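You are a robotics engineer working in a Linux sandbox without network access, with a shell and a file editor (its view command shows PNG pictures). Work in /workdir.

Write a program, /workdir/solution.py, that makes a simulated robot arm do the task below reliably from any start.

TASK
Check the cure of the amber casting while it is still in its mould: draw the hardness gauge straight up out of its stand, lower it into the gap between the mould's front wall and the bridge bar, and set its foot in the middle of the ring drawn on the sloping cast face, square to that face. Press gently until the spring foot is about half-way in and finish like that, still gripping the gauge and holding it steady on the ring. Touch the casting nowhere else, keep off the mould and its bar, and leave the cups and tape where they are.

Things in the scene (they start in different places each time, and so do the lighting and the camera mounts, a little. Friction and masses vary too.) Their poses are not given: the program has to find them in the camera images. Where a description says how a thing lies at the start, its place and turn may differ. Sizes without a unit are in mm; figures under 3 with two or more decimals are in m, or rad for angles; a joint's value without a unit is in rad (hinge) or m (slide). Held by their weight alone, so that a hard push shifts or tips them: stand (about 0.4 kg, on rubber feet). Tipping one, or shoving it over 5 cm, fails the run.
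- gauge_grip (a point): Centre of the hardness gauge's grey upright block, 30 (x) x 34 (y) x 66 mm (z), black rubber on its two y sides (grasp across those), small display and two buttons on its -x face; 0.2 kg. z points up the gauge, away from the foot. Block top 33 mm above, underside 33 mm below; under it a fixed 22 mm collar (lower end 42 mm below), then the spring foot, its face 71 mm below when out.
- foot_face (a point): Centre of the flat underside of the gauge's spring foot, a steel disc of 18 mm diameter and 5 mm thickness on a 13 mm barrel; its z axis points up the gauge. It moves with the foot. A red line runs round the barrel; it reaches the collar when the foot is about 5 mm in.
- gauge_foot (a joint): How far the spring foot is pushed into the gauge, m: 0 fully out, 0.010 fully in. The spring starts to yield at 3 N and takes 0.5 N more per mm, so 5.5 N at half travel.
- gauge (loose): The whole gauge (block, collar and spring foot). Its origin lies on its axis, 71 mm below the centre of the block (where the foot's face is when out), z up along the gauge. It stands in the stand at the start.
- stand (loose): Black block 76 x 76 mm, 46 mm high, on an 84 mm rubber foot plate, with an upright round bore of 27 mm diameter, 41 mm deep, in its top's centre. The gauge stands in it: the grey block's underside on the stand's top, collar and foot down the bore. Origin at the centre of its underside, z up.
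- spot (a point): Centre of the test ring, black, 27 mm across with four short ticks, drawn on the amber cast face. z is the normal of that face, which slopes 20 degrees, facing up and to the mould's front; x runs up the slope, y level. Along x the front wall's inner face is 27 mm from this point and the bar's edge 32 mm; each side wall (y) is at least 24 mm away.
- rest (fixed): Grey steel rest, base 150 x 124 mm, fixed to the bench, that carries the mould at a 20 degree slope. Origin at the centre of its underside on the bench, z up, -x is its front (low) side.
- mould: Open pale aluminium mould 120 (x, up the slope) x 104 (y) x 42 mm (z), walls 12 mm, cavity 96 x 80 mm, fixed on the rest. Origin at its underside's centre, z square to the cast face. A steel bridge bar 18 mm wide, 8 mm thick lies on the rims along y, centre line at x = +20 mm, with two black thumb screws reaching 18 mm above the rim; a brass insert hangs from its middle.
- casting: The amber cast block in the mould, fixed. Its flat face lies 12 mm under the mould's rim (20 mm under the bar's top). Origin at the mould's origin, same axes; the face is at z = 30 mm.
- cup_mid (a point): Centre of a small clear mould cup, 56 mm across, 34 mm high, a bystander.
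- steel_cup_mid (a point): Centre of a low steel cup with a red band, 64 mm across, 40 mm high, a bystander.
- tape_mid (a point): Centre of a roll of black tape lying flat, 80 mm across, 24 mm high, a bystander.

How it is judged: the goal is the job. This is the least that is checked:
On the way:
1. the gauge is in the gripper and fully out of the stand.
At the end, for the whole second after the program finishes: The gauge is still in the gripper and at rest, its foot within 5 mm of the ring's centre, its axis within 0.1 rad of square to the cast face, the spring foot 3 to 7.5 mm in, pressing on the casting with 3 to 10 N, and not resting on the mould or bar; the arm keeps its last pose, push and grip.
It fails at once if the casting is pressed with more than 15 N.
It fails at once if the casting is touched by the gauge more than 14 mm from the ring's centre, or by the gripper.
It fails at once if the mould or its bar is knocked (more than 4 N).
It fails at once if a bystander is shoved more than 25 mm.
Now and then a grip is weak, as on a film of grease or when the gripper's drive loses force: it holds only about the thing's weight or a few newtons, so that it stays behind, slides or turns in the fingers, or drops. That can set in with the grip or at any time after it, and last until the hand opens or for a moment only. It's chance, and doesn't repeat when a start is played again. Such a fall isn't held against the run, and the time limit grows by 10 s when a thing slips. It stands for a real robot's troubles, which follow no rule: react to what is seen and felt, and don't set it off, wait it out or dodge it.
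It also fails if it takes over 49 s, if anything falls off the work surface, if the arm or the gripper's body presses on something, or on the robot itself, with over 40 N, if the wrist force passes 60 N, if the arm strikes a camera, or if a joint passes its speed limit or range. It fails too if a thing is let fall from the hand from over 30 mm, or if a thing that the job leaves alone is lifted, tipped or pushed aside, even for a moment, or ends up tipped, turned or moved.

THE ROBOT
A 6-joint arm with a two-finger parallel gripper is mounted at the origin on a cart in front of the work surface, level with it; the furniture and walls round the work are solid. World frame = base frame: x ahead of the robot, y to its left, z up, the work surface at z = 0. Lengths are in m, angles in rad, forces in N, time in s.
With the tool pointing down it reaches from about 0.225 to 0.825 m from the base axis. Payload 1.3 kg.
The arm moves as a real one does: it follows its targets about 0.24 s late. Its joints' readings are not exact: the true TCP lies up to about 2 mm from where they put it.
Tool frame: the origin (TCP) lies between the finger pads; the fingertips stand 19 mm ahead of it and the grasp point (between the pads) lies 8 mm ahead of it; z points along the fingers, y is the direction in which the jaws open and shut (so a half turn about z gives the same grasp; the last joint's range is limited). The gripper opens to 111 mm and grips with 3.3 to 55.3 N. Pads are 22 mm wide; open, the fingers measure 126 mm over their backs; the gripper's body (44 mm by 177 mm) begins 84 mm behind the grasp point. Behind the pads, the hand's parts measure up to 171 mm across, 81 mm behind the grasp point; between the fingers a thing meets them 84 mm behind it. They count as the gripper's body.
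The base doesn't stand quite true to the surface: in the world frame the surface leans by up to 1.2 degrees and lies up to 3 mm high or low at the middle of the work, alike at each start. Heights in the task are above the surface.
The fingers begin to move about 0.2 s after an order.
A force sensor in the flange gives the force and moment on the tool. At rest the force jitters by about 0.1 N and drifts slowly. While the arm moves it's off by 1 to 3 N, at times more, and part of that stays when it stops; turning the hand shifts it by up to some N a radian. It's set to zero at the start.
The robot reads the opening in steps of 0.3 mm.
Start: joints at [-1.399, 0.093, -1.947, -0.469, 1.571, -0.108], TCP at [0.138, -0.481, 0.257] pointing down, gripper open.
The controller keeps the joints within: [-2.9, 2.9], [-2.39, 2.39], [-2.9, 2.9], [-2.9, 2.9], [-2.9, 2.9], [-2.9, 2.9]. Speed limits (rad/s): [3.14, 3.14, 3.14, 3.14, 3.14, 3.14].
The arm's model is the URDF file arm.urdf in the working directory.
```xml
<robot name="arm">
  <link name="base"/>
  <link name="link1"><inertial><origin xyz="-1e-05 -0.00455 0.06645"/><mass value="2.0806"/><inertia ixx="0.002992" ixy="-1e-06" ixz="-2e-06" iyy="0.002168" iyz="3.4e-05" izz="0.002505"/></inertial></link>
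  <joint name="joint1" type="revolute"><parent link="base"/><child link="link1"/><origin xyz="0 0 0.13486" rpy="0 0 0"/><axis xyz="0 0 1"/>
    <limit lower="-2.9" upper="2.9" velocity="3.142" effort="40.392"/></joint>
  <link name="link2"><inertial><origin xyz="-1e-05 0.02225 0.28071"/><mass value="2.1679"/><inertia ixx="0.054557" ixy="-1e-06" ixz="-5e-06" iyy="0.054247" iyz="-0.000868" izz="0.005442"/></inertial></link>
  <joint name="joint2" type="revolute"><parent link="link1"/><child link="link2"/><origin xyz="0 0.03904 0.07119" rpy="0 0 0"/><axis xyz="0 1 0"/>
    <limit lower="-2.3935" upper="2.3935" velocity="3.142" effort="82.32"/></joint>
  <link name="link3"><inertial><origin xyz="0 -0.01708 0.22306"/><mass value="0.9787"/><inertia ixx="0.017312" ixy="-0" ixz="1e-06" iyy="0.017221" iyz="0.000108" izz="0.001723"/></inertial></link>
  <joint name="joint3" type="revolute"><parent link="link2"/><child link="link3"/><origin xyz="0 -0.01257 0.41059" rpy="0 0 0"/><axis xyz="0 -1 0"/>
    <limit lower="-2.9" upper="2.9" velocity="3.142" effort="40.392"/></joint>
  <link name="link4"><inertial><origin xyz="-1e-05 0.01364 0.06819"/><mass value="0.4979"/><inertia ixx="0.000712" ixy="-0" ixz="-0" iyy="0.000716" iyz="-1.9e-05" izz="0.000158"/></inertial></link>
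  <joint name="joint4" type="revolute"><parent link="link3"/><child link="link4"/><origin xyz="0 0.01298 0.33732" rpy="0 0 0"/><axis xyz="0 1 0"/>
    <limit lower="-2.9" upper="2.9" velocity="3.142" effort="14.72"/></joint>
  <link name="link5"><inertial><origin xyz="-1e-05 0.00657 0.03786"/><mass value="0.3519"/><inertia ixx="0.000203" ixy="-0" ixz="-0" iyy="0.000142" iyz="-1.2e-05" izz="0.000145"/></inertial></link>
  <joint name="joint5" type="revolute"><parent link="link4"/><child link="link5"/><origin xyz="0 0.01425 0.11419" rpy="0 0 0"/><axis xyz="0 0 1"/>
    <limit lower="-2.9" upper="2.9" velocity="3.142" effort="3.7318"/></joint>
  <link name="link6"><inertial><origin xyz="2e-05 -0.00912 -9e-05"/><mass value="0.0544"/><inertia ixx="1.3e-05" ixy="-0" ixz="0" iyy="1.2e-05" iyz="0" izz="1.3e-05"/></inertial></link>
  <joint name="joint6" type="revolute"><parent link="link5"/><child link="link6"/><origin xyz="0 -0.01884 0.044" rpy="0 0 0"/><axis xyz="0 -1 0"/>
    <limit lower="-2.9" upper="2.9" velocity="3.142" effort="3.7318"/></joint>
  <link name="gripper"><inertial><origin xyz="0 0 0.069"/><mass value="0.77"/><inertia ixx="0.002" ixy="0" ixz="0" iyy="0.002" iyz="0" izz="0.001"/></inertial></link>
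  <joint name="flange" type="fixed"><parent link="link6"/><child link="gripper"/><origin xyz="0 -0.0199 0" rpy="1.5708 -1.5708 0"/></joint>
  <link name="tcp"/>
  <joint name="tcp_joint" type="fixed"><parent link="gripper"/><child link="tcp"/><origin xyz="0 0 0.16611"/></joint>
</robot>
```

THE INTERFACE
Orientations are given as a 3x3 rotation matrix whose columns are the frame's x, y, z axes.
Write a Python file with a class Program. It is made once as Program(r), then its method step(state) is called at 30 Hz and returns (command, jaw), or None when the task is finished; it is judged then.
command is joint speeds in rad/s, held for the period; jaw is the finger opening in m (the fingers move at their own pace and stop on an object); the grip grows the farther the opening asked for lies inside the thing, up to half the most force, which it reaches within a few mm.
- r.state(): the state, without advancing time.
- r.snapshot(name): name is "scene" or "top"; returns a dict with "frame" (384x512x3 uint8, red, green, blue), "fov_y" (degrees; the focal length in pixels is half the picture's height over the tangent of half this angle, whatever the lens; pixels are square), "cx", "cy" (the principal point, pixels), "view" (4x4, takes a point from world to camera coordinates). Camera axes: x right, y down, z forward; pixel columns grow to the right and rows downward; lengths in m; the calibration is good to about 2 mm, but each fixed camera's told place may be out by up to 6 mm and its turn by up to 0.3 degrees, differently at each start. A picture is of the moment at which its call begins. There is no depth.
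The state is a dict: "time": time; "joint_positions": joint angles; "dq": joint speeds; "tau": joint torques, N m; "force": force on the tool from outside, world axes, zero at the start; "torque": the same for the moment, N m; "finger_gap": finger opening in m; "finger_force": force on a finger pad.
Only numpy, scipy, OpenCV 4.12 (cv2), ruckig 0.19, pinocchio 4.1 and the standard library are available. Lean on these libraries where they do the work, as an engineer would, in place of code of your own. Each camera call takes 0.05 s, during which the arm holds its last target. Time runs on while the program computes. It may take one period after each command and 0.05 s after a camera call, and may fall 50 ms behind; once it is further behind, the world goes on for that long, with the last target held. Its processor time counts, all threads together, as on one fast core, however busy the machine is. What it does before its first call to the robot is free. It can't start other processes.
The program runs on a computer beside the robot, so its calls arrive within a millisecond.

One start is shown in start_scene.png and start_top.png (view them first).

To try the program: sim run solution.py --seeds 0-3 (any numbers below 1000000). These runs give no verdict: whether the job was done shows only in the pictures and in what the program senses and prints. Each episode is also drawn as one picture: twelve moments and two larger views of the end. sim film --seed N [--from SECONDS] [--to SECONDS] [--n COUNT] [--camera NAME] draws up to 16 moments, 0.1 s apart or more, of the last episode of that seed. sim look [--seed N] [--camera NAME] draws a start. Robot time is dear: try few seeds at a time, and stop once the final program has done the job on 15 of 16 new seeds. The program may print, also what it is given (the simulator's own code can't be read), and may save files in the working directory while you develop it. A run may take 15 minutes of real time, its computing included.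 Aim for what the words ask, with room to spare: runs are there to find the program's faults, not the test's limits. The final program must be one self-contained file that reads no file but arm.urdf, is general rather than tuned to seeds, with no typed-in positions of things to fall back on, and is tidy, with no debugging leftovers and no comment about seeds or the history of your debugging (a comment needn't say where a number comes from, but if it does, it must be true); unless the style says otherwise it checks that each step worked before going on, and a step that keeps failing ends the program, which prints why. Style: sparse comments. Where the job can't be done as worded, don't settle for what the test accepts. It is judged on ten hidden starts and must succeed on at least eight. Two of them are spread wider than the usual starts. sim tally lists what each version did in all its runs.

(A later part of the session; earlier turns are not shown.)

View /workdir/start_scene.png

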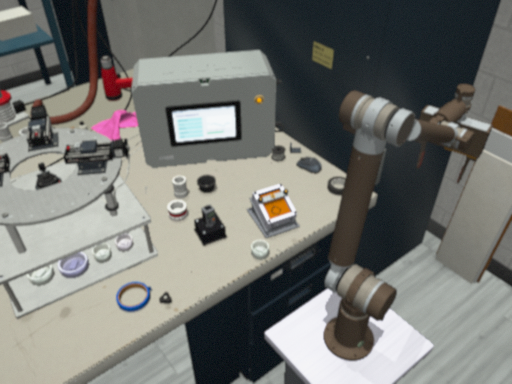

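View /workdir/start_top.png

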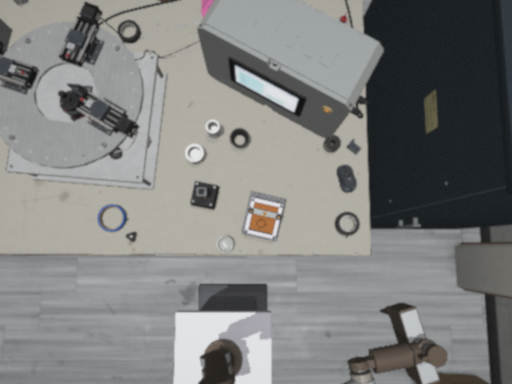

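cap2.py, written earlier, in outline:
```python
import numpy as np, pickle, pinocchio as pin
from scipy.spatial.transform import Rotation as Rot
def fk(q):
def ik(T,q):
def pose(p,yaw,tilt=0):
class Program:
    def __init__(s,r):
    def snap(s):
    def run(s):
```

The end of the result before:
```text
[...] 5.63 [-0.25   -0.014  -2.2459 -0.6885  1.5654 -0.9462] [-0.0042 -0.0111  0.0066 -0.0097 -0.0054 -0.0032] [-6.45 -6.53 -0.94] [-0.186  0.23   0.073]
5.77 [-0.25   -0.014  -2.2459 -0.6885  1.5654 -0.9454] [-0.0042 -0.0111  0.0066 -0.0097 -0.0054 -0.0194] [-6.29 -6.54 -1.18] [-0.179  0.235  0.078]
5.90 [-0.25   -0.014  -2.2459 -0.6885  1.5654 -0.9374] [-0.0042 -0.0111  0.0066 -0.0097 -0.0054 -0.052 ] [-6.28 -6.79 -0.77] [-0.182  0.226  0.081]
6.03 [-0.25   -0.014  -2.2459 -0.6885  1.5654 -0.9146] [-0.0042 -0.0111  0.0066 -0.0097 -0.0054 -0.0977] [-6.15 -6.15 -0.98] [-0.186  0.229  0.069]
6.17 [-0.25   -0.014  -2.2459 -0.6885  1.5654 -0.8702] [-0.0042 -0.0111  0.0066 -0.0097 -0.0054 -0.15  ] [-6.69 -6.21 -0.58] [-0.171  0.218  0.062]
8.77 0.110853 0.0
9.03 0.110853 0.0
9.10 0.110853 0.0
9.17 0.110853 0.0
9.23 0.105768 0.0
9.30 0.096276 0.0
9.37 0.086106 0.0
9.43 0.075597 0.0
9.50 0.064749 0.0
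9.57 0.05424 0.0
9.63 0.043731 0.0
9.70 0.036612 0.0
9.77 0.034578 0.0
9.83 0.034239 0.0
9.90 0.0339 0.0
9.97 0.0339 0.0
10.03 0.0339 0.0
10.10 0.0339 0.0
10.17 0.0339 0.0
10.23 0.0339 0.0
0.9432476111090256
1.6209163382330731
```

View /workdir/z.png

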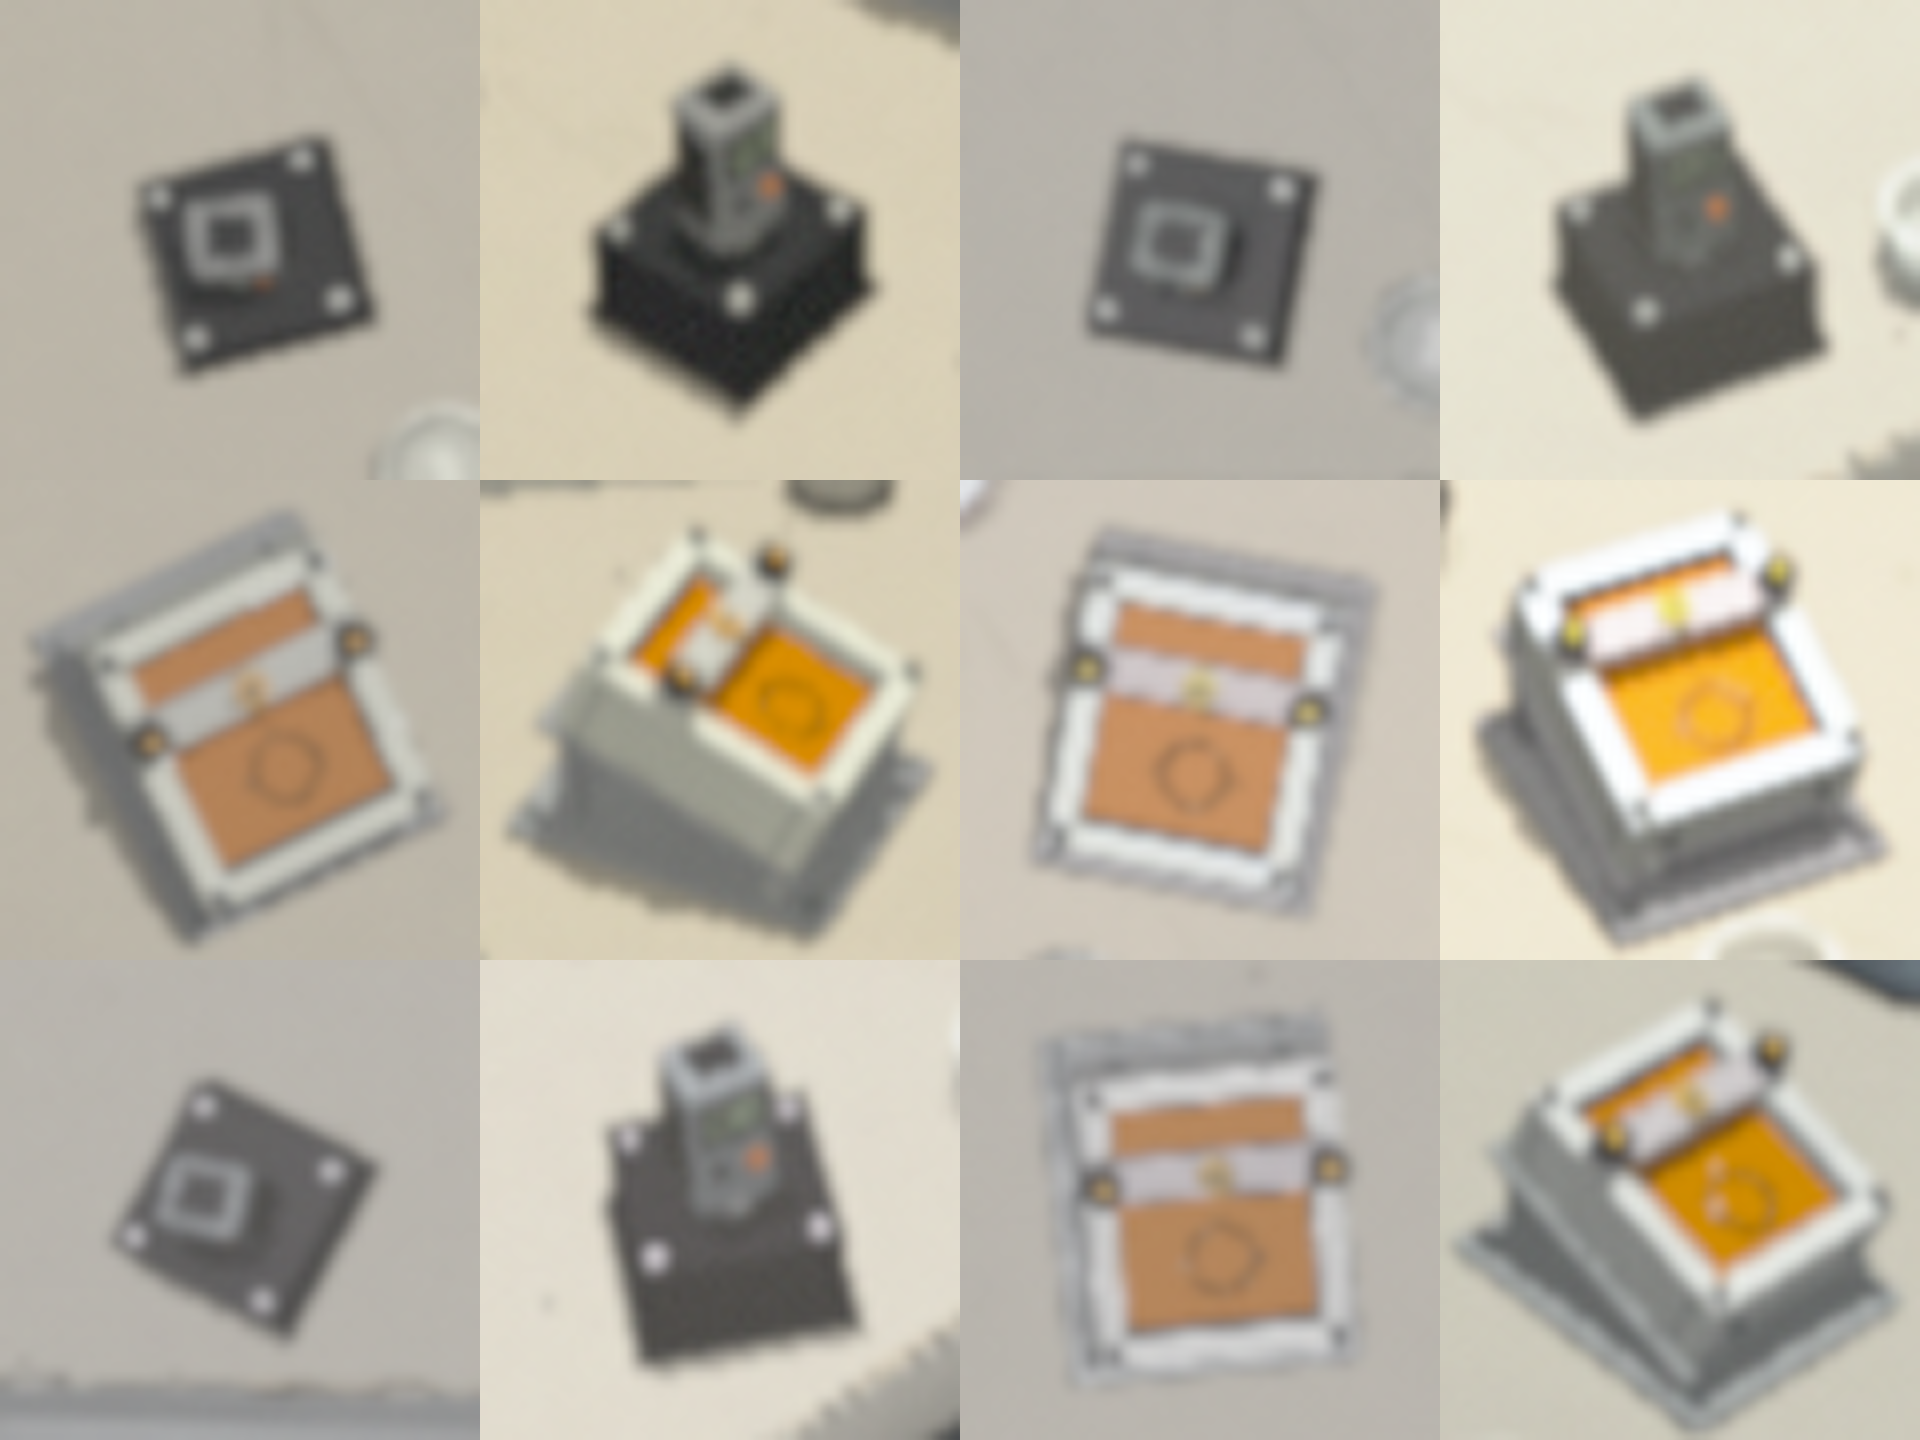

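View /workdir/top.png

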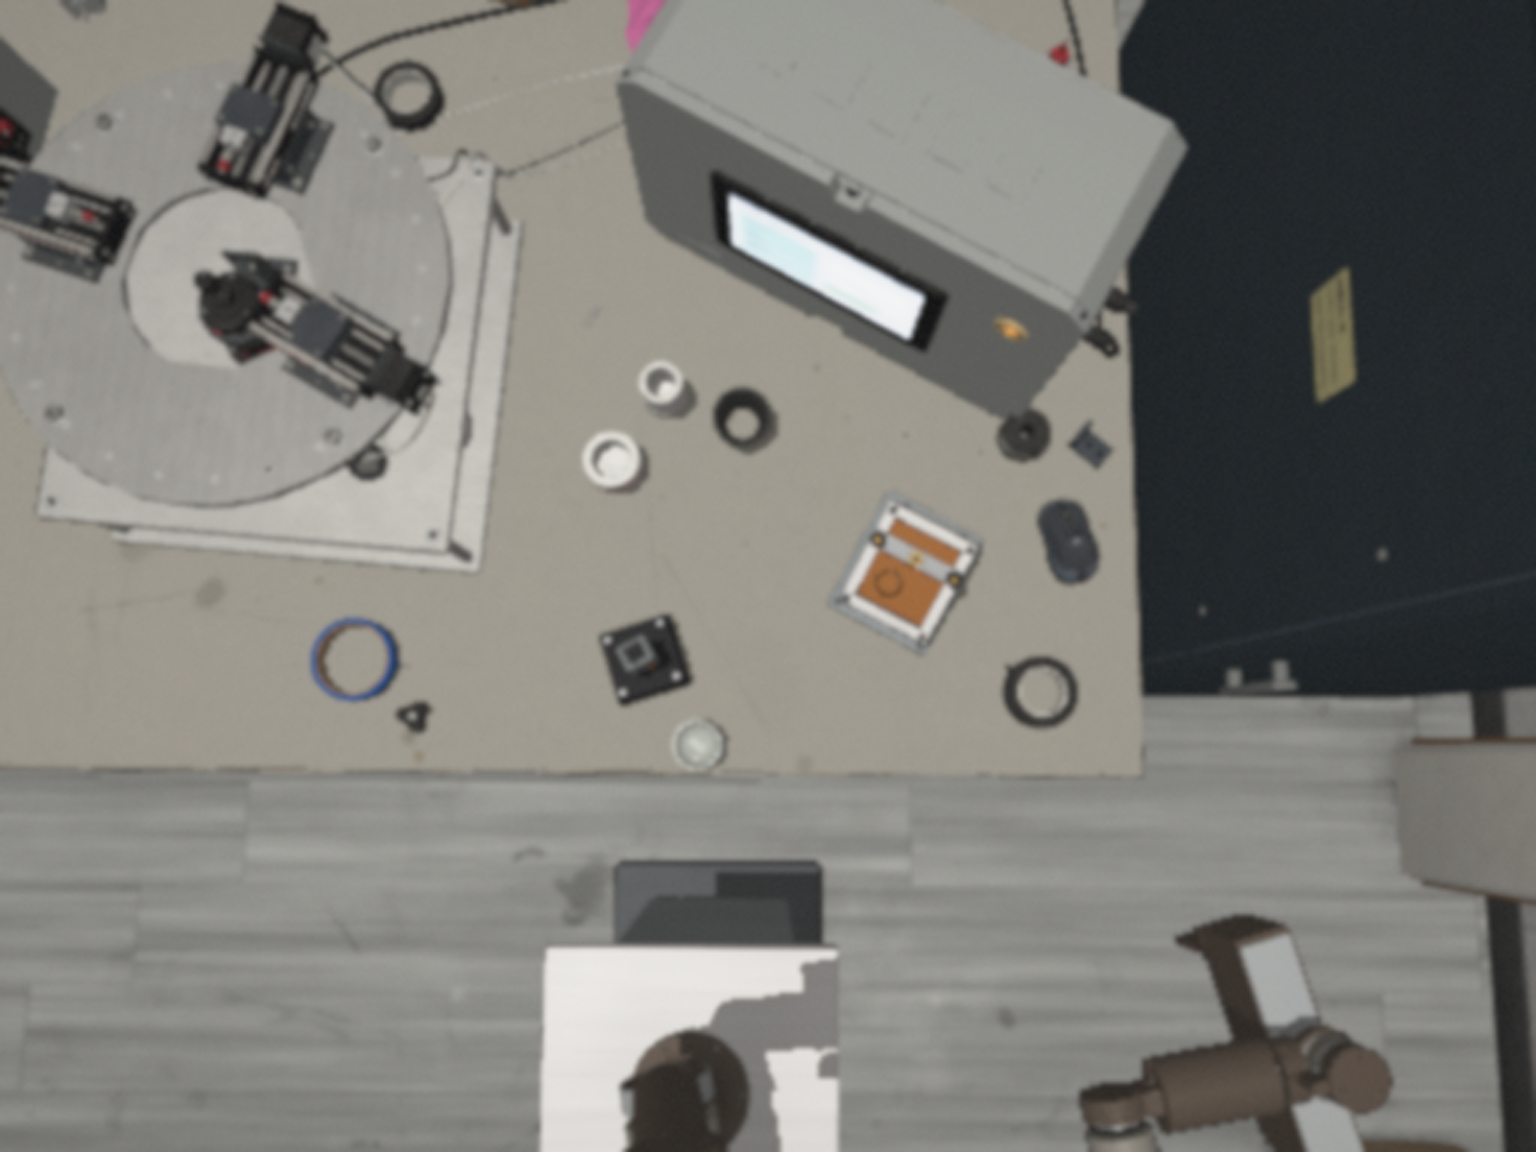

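```bash
cd /workdir; cat > vis.py <<'E'
import cv2, numpy as np, pinocchio as pin
from scipy.spatial.transform import Rotation
cv2.setNumThreads(1)
MM=1e-3
def pose(p=(0,0,0),yaw=0.,pitch=0.,roll=0.):
    T=np.eye(4); T[:3,:3]=pin.rpy.rpyToMatrix(roll,pitch,yaw); T[:3,3]=p; return T
def apply(T,p): return np.asarray(p)@T[:3,:3].T+T[:3,3]
class Camera:
    def __init__(s,shot,k1=0,blur=.8):
        s.f=192/np.tan(np.radians(shot['fov_y'])/2); s.c=np.array([shot['cx'],shot['cy']]); s.told=np.array(shot['view']); s.view=s.told.copy(); s.k1=k1; s.blur=blur
    def correct(s,e):
        T=np.eye(4); T[:3,:3]=pin.exp3(np.array(e[3:6],float)); T[:3,3]=e[:3]; s.view=T@s.told
    @property
    def eye(s): return -s.view[:3,:3].T@s.view[:3,3]
    def project(s,P):
        p=apply(s.view,P); n=p[...,:2]/p[...,2:]
        return s.c+s.f*n*(1+s.k1*(n*n).sum(-1,keepdims=True))
    def on_plane(s,uv,z):
        n=(np.asarray(uv)-s.c)/s.f; n=n/(1+s.k1*n@n); d=np.r_[n,1]@s.view[:3,:3]
        return s.eye+d*(z-s.eye[2])/d[2]
def rect(axis,sign,at,a,b,label):
    c=np.array([[a[0],b[0]],[a[1],b[0]],[a[1],b[1]],[a[0],b[1]]],float)
    return [(np.insert(c,axis,at,1),sign*np.eye(3)[axis],label)]
def box(x,y,z,label):
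    r=(x,y,z)
    return [f for a in range(3) for k,sg in enumerate((-1,1)) for f in rect(a,sg,r[a][k],*[r[i] for i in range(3) if i!=a],label+'-+'[k]+'xyz'[a])]
def circle(x,y,z,r,n=16):
    t=np.arange(n)*2*np.pi/n
    return np.c_[x+r*np.cos(t),y+r*np.sin(t),np.full(n,z)]
def disc(x,y,z,r,label,sign=1): return [(circle(x,y,z,r),np.array([0,0,sign*1.]),label)]
def cylinder(x,y,z,r,label,n=10):
    a,b=circle(x,y,z[0],r,n),circle(x,y,z[1],r,n)
    F=[(np.array([a[i-1],a[i],b[i],b[i-1]]),(a[i-1]+a[i])/2-[x,y,z[0]],label) for i in range(n)]
    return F+[(a,np.array([0,0,-1.]),label+'-z'),(b,np.array([0,0,1.]),label+'+z')]
LABELS={'back':0}
class Shape:
    def __init__(s,faces):
        s.v=np.vstack([f[0] for f in faces])*MM; s.n=np.array([f[1] for f in faces])
        e=np.cumsum([0]+[len(f[0]) for f in faces]); s.span=list(zip(e[:-1],e[1:])); s.d=(s.n*s.v[e[:-1]]).sum(1)
        s.lab=[LABELS.setdefault(f[2],len(LABELS)) for f in faces]
SS=4
class Patch:
    def __init__(s,cam,img,pts,pad=5,back=None):
        uv=cam.project(pts); s.cam=cam
        s.lo=np.clip(np.floor(uv.min(0)-pad),0,[500,372]).astype(int); hi=np.clip(np.ceil(uv.max(0)+pad),s.lo+12,[512,384]).astype(int)
        s.w,s.h=hi-s.lo; cut=np.s_[s.lo[1]:hi[1],s.lo[0]:hi[0]]
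        s.img=img[cut].astype(np.float32); s.back=None if back is None else back[cut].astype(np.float32)
        s.cell=((np.arange(s.h*SS)//SS)[:,None]*s.w+np.arange(s.w*SS)//SS)
        s.mask=np.ones((s.h,s.w),np.float32)
    def draw(s,parts,shift=(0,0)):
        L=np.zeros((s.h*SS,s.w*SS),np.uint8); eye=s.cam.eye
        for sh,T in parts:
            uv=np.rint(((s.cam.project(apply(T,sh.v))+shift-s.lo+.5)*SS-.5)*16).astype(np.int32)
            for i in np.flatnonzero(sh.n@((eye-T[:3,3])@T[:3,:3])>sh.d):
                a,b=sh.span[i]; cv2.fillConvexPoly(L,uv[a:b],sh.lab[i],8,4)
        return L
    def soften(s,a): return cv2.GaussianBlur(cv2.resize(a,(s.w,s.h),interpolation=cv2.INTER_AREA).astype(np.float32),(0,0),s.cam.blur)
    def paint(s,L):
        a=s.soften(cv2.LUT(cv2.merge([L]*4),s.lut))
        return a[...,:3]+a[...,3:]/255*s.bg
    def learn(s,L,scale=12,rounds=2):
        used=np.flatnonzero(np.bincount(L.ravel(),minlength=1)); used=np.union1d(used,[0]); K=len(used); idx=np.zeros(256,int); idx[used]=np.arange(K)
        C=np.bincount((s.cell*K+idx[L]).ravel(),minlength=s.h*s.w*K).reshape(s.h,s.w,K).astype(np.float32)/SS**2
        C=cv2.GaussianBlur(C,(0,0),s.cam.blur).reshape(s.h,s.w,K)
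        free=(C[...,0]>.97)*s.mask+np.float32(1e-6)
        base=s.back+10 if s.back is not None else np.ones_like(s.img)
        sm=lambda a: cv2.GaussianBlur(a,(0,0),1.2)+1e-3*cv2.GaussianBlur(a,(0,0),4)
        s.bg=base*sm(free[...,None]*(s.img+10)/base)/sm(free)[...,None]-10
        A=C[...,1:].reshape(-1,K-1); y=(s.img-C[...,:1]*s.bg).reshape(-1,3); m=(s.mask*(C[...,0]<.97)).ravel(); w=m
        for _ in range(rounds):
            Aw=A*w[:,None]; mean=(Aw.T@s.img.reshape(-1,3)+1e-3*80)/(Aw.sum(0)[:,None]+1e-3)
            col=np.clip(np.linalg.solve(Aw.T@A+.02*np.eye(K-1),Aw.T@y+.02*mean),0,255)
            e2=((y-A@col)**2).mean(1); w=m/(1+e2/scale**2)
        s.lut=np.zeros((256,1,4),np.uint8); s.lut[:,0,:3]=80; s.lut[used[1:],0,:3]=np.rint(col); s.lut[0,0]=(0,0,0,255)
        s.weight=np.sqrt(w).reshape(s.h,s.w,1).astype(np.float32); s.cost=float((m*np.log1p(e2/scale**2)).sum()/(m.sum()+1e-6))
def fit(patches,draw,x,step,iters=8,sigma=None,scale=12):
    x0=np.array(x,float); x=x0.copy(); step=np.array(step,float)
    P=np.diag(1e-2*np.ones(len(x)) if sigma is None else (step/sigma)**2)
    for it in range(iters):
        H=P.copy(); g=P@((x0-x)/step)
        for p in patches:
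            L=draw(p,x); p.learn(L,scale); r=((p.img-p.paint(L))*p.weight).ravel()/40
            J=np.array([((p.paint(draw(p,x+d))-p.paint(draw(p,x-d)))*p.weight).ravel()/80 for d in np.diag(step)])
            H+=J@J.T; g+=J@r
        d=np.linalg.solve(H,g); d=1.5*d/max(1,np.abs(d).max()/2); x+=d*step
        if np.abs(d).max()<.06: break
    return x
def show(patches,draw,x,z=6):
    R=[]
    for p in patches:
        L=draw(p,x); p.learn(L); m=p.paint(L)
        t=np.vstack([p.img,m,(128+2*(p.img-m))*(.5+.5*p.mask[...,None])]); R.append(cv2.resize(np.clip(t,0,255).astype(np.uint8)[...,::-1],None,fx=z,fy=z,interpolation=cv2.INTER_CUBIC))
    return R
def sheet(R,name,W=1900):
    rows=[[]]
    for r in R:
        if sum(a.shape[1] for a in rows[-1])+r.shape[1]>W: rows.append([])
        rows[-1].append(r)
    out=[]
    for row in rows:
        h=max(a.shape[0] for a in row); a=np.hstack([np.pad(a,((0,h-a.shape[0]),(0,0),(0,0))) for a in row]); out.append(np.pad(a,((0,4),(0,W-a.shape[1]),(0,0))))
    cv2.imwrite(name,np.vstack(out))
E
cat > h1.py <<'E'
import pickle,time
from vis import *
from cap2 import fk,M,D
from scipy.optimize import least_squares
np.set_printoptions(precision=3,suppress=True,linewidth=170)
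S,_=pickle.load(open('d/hand.pkl','rb'))
def hand(zb,px,py):
    F=box((-22,22),(-88.5,88.5),(zb,-76),'body')
    for i,(a,b) in enumerate([(-py,-62),(-62,-40),(-40,0),(0,40),(40,62),(62,py)]): F+=rect(2,-1,zb,(-px,px),(a,b),'plate%d'%i)
    return Shape(F)
def mask_arm(p,q):
    T=fk(q); ch=[apply(T,[0,0,-.17])]+[D.oMi[i].translation.copy() for i in (6,5,4,3)]
    for a,b,r in zip(ch[:-1],ch[1:],(.032,.04,.045,.05)):
        u=np.rint(p.cam.project(np.array([a,b]))-p.lo).astype(int); d=min(apply(p.cam.view,a)[2],apply(p.cam.view,b)[2])
        cv2.line(p.mask,tuple(u[0].tolist()),tuple(u[1].tolist()),0,int(2*r*p.cam.f/d)+2)
R=[];obs={'top':[],'scene':[]}
for n in('top','scene'):
    cam=Camera(S[0][n][0]); back=np.mean([o['frame'] for o in S[0][n]],0)
    for k in (0,1,2,3,6,8,10,11,13):
        s=S[k]; q=s['st']['joint_positions']; T=fk(q); im=np.mean([o['frame'] for o in s[n]],0)
        pts=apply(T,np.array([[x,y,z] for x in(-22,22) for y in(-88,88) for z in (-156,-140)])*MM)
        uv=cam.project(pts)
        if uv.min()<0 or uv[:,0].max()>512 or uv[:,1].max()>400: continue
        p=Patch(cam,im,pts,6,back if k else None); mask_arm(p,q)
        draw=lambda p,x:p.draw([(hand(-156,x[2],x[3]),T)],x[:2])
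        x=np.array([0,0,20.5,85.]); best=[]
        for a in range(-4,5):
            for b in range(-4,5): p.learn(draw(p,[a,b,20.5,85])); best.append((p.cost,a,b))
        x[:2]=min(best)[1:]
        t=time.time(); x=fit([p],draw,x,[.4,.4,1,1],12); print(n,k,x,p.cost,cam.project(apply(T,[0,0,-.156])),time.time()-t)
        R+=show([p],draw,x,3)
sheet(R,'z.png')
E
python3 h1.py
```

View /workdir/z.png

```text
top 0 [ 1.15   0.124 19.962 82.996] 0.04941771257682226 [432.039 349.261] 0.05916786193847656
top 1 [-0.258 -1.535 20.224 83.856] 0.12820874222724563 [245.099 226.716] 0.0564420223236084
top 2 [-0.286 -1.502 20.181 84.04 ] 0.11223468528455866 [245.076 226.714] 0.05307722091674805
top 3 [-0.299 -1.426 20.37  83.721] 0.06270790053316949 [245.076 226.714] 0.08424854278564453
top 6 [-0.348  0.929 19.938 83.364] 0.029215515710541932 [245.045 230.513] 0.05586075782775879
top 8 [-0.321  2.822 22.833 85.479] 0.04596006227115138 [241.768 261.162] 0.05801129341125488
scene 0 [ 3.287 -0.713 19.224 83.27 ] 0.40866945875033595 [444.701 110.019] 0.02861309051513672
scene 1 [ 2.937 -1.631 19.579 83.197] 0.06288116916786551 [254.606 137.649] 0.06890201568603516
scene 2 [ 3.01  -1.529 20.649 81.97 ] 0.031650030226983726 [254.589 137.657] 0.017909526824951172
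scene 3 [ 3.071 -1.432 20.368 83.869] 0.15039491898612803 [254.589 137.657] 0.051259517669677734
scene 6 [ 3.983 -0.001 20.253 83.396] 0.33593584504962604 [256.756 141.659] 0.0661783218383789
scene 8 [ 5.767  2.417 19.794 82.72 ] 0.10030722384716602 [274.647  69.92 ] 0.05763554573059082
scene 10 [ 1.872  4.003 21.819 88.249] 0.19582779339830786 [169.559  82.044] 0.039449453353881836
scene 11 [ 0.728  2.834 20.71  89.976] 0.30445607785731205 [169.263 115.645] 0.0894477367401123
scene 13 [ 2.485 -6.046 19.879 83.658] 0.07900054690084271 [169.261 115.646] 0.10011720657348633
```

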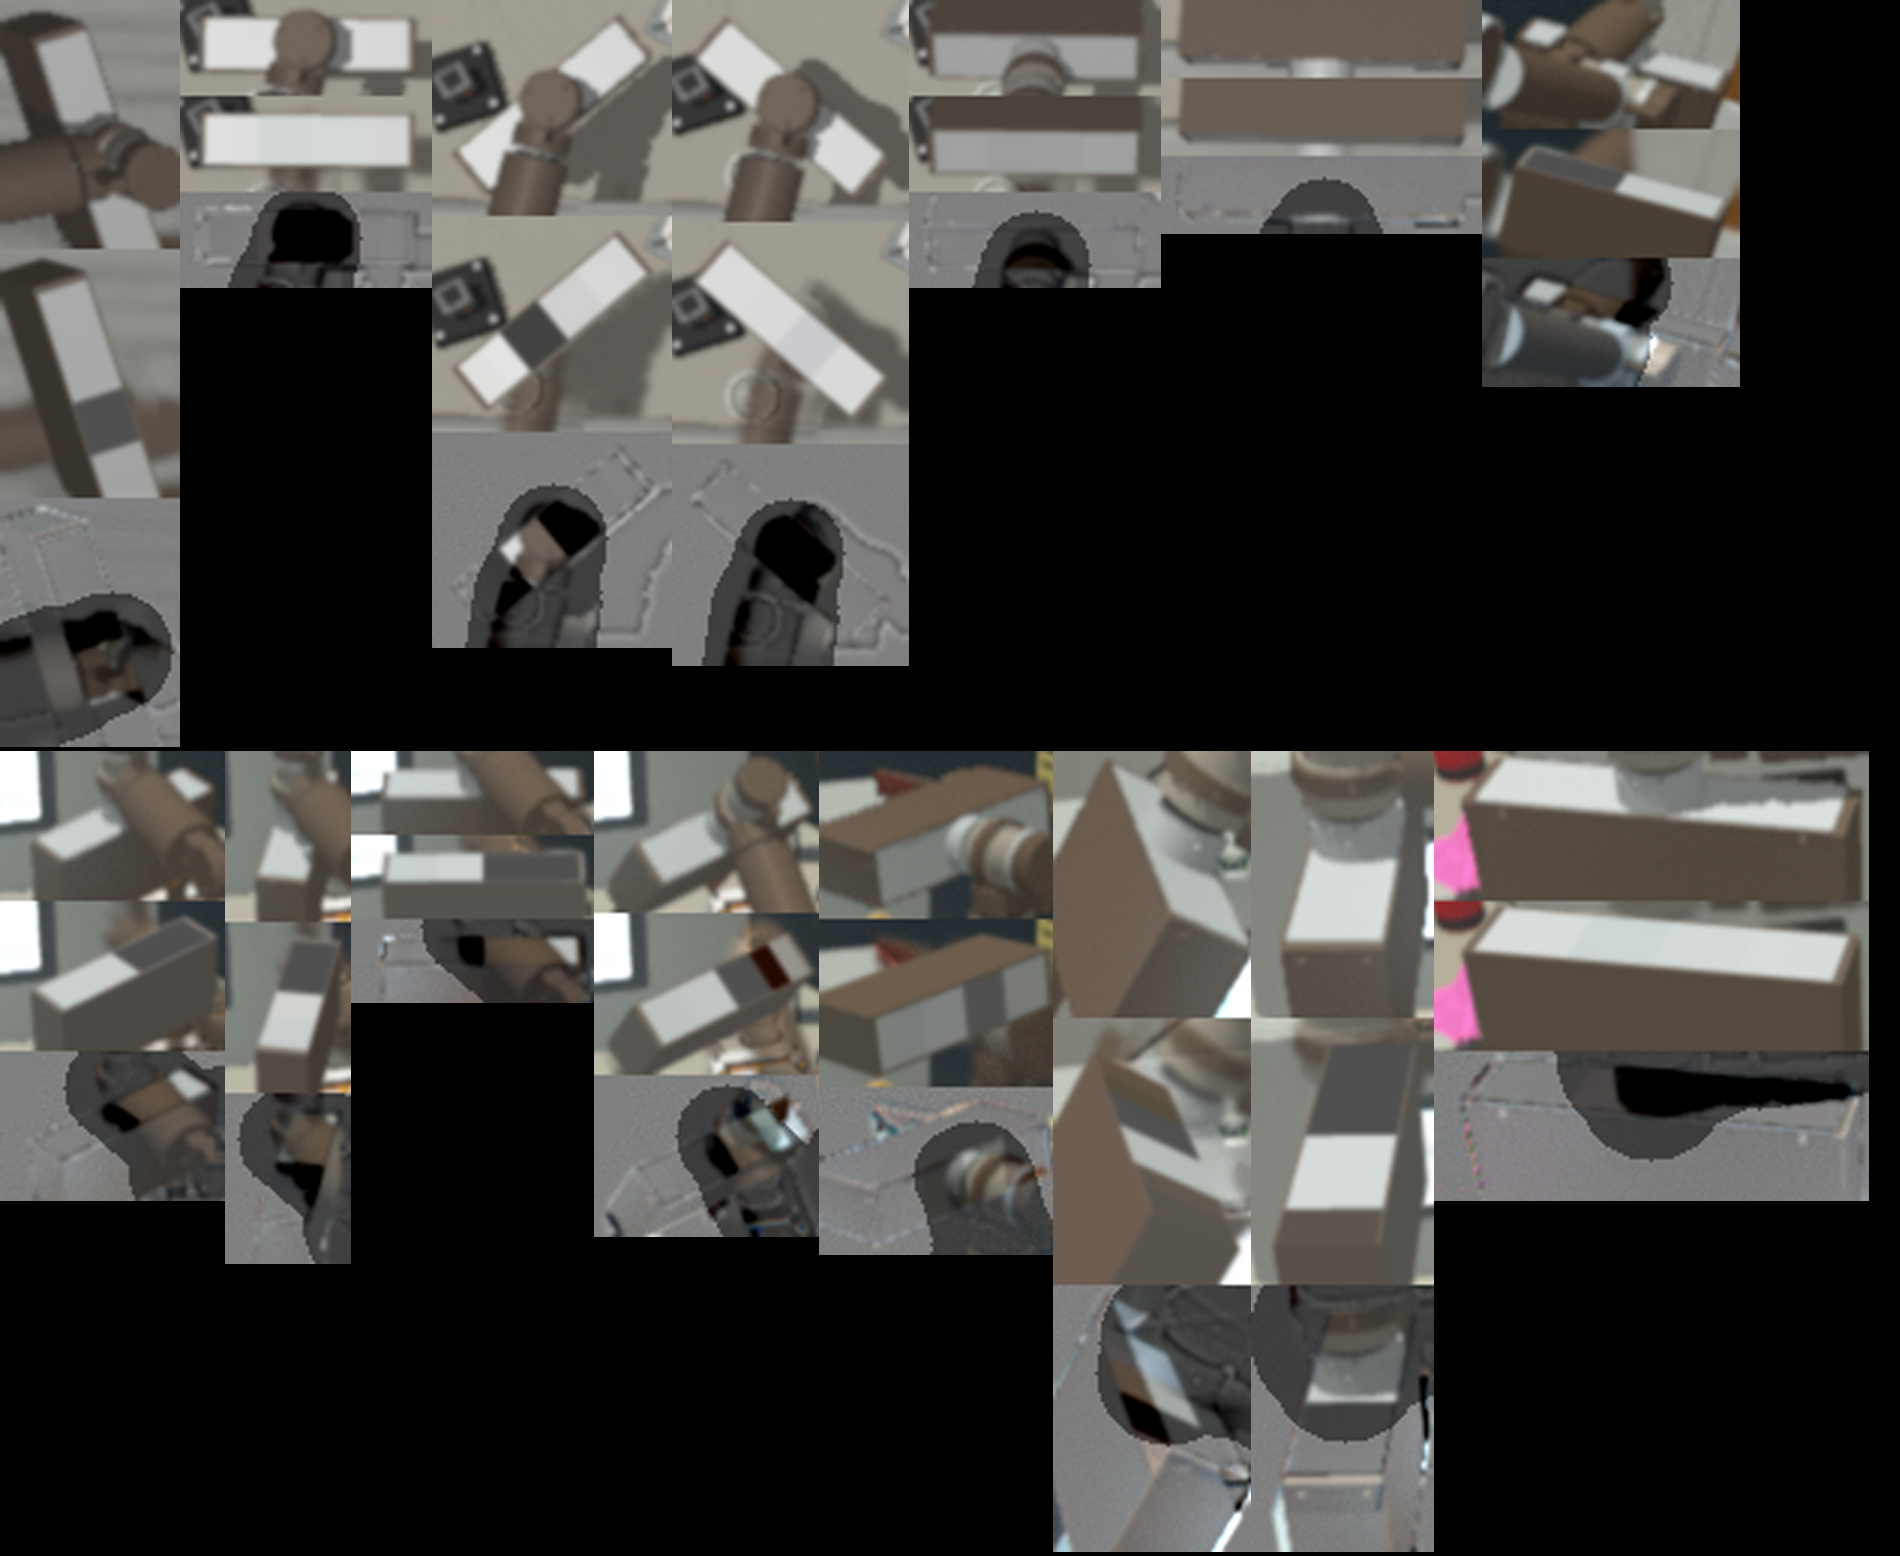

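```bash
cd /workdir; cat > h2.py <<'E'
import pickle,time
from vis import *
from cap2 import fk,M,D
from functools import lru_cache
np.set_printoptions(precision=3,suppress=True,linewidth=170)
S,_=pickle.load(open('d/hand.pkl','rb'))
@lru_cache(None)
def hand(zb,px,py,zf):
    F=box((-22,22),(-88.5,88.5),(zb,zf),'body')
    for i,(a,b) in enumerate([(-py,-62),(-62,-40),(-40,0),(0,40),(40,62),(62,py)]): F+=rect(2,-1,zb,(-px,px),(a,b),'plate%d'%i)
    return Shape(F)
def finger(g,sg): return Shape(box((-11,11),sorted((sg*g/2,sg*(g/2+6))),(-76,19),'f%d'%sg))
def mask_arm(p,q):
    T=fk(q); ch=[apply(T,[0,0,-.18])]+[D.oMi[i].translation.copy() for i in (6,5,4,3)]
    for a,b,r in zip(ch[:-1],ch[1:],(.027,.03,.036,.05)):
        u=np.rint(p.cam.project(np.array([a,b]))-p.lo).astype(int); d=min(apply(p.cam.view,a)[2],apply(p.cam.view,b)[2])
        cv2.line(p.mask,tuple(u[0].tolist()),tuple(u[1].tolist()),0,int(2*r*p.cam.f/d)+2)
from scipy.optimize import least_squares
R=[]
for n in('top','scene'):
    cam=Camera(S[0][n][0]); back=np.mean([o['frame'] for o in S[0][n]],0); P=[];U=[];X=[]
    for k in (0,1,2,3,6,8,10,11,13):
        s=S[k]; q=s['st']['joint_positions']; T=fk(q); im=np.mean([o['frame'] for o in s[n]],0)
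        pts=apply(T,np.array([[x,y,z] for x in(-22,22) for y in(-88,88) for z in (-166,19)])*MM)
        uv=cam.project(pts[::2])
        if uv.min()<0 or uv[:,0].max()>512 or uv[:,1].max()>400: continue
        p=Patch(cam,im,pts,6,back if k else None); mask_arm(p,q); p.T=T
        p.f=[(finger(s['st']['finger_gap']*1e3,sg),T) for sg in (-1,1)]
        draw=lambda p,x:p.draw(p.f+[(hand(-166,20.2,83.7,-76),T)],x[:2])
        best=[]
        for a in range(-7,8):
            for b in range(-7,8): p.learn(draw(p,[a,b])); best.append((p.cost,a,b))
        x=fit([p],draw,min(best)[1:],[.4,.4],12); print(n,k,x,p.cost); P.append(p); X.append(apply(T,[0,0,-.14])); U.append(cam.project(X[-1])+x)
    sig=np.array([.003]*3+[.003]*3+[.1])
    def res(e):
        cam.correct(e); cam.k1=e[6]; return np.r_[(cam.project(np.array(X))-U).ravel()/.2,e/sig]
    o=least_squares(res,np.zeros(7),x_scale=sig,loss='soft_l1'); print(o.x*1e3,o.fun[:-7]*.2)
    def draw(p,x):
        cam.correct(x); cam.k1=x[6]; return p.draw(p.f+[(hand(*x[7:11]),p.T)])
    x=np.r_[o.x,-166,20.2,83.7,-76]
    x=fit(P,draw,x,[.001]*3+[.001]*3+[.02,1,1,1,1],30); print(x[:7]*1e3,x[7:])
    for b in (.6,.7,.8,.9,1.,1.1):
        cam.blur=b; [p.learn(draw(p,x)) for p in P]; print(b,np.mean([p.cost for p in P]))
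    cam.blur=.8
    R+=show(P,draw,x,2)
sheet(R,'z.png')
E
python3 h2.py
```

View /workdir/z.png

```text
top 0 [-0.437 -0.129] 0.2400608295705565
top 1 [-0.278 -1.339] 0.21396769329976797
top 2 [-0.198 -1.312] 0.2097406425359658
top 3 [-0.116 -1.264] 0.12712182472016856
top 6 [ 0.015 -1.092] 0.2390746364172039
top 8 [-0.165  0.89 ] 0.17150254406016996
[ 0.347  6.163 -1.277  8.827 -0.382  3.63   9.684] [ 0.038 -0.039  0.131  0.178  0.051  0.151 -0.031  0.102 -0.163 -0.082 -0.036 -1.301]
[ 0.807 -8.86   2.193 -5.98  -0.872  4.624  1.794] [-166.165   19.989   82.998  -84.133]
0.6 0.18377054852103872
0.7 0.15717228183406365
0.8 0.14354779704780782
0.9 0.14521934062963812
1.0 0.16129125291032714
1.1 0.1788235380374886
scene 0 [2.192 2.682] 0.44272333947196346
scene 1 [2.753 1.681] 0.3414725617989529
scene 2 [2.837 1.526] 0.2096920640670495
scene 3 [2.942 1.728] 0.46804112992464814
scene 6 [2.659 1.497] 0.453969860389779
scene 8 [3.29  1.943] 0.2368707493885784
scene 10 [3.457 0.075] 0.28498075122392313
scene 11 [2.987 0.01 ] 0.3781326956926691
scene 13 [2.934 0.32 ] 0.5600240170425742
[  0.308  -3.511  -1.643  -6.145   5.188   4.578 -29.722] [ 0.029  0.081  0.053 -0.089 -0.031  0.066 -0.136 -0.136  0.14   0.096 -0.174 -0.227 -0.127  0.28   0.06   0.091  0.113 -0.219]
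[ 0.919 -3.403  0.831 -6.02   4.407  4.736 -7.073] [-165.609   20.029   83.008  -84.591]
0.6 0.2968868619625467
0.7 0.2762691612078811
0.8 0.26480432960518147
0.9 0.2628888584358313
1.0 0.266861377452154
1.1 0.27679443406270365
```

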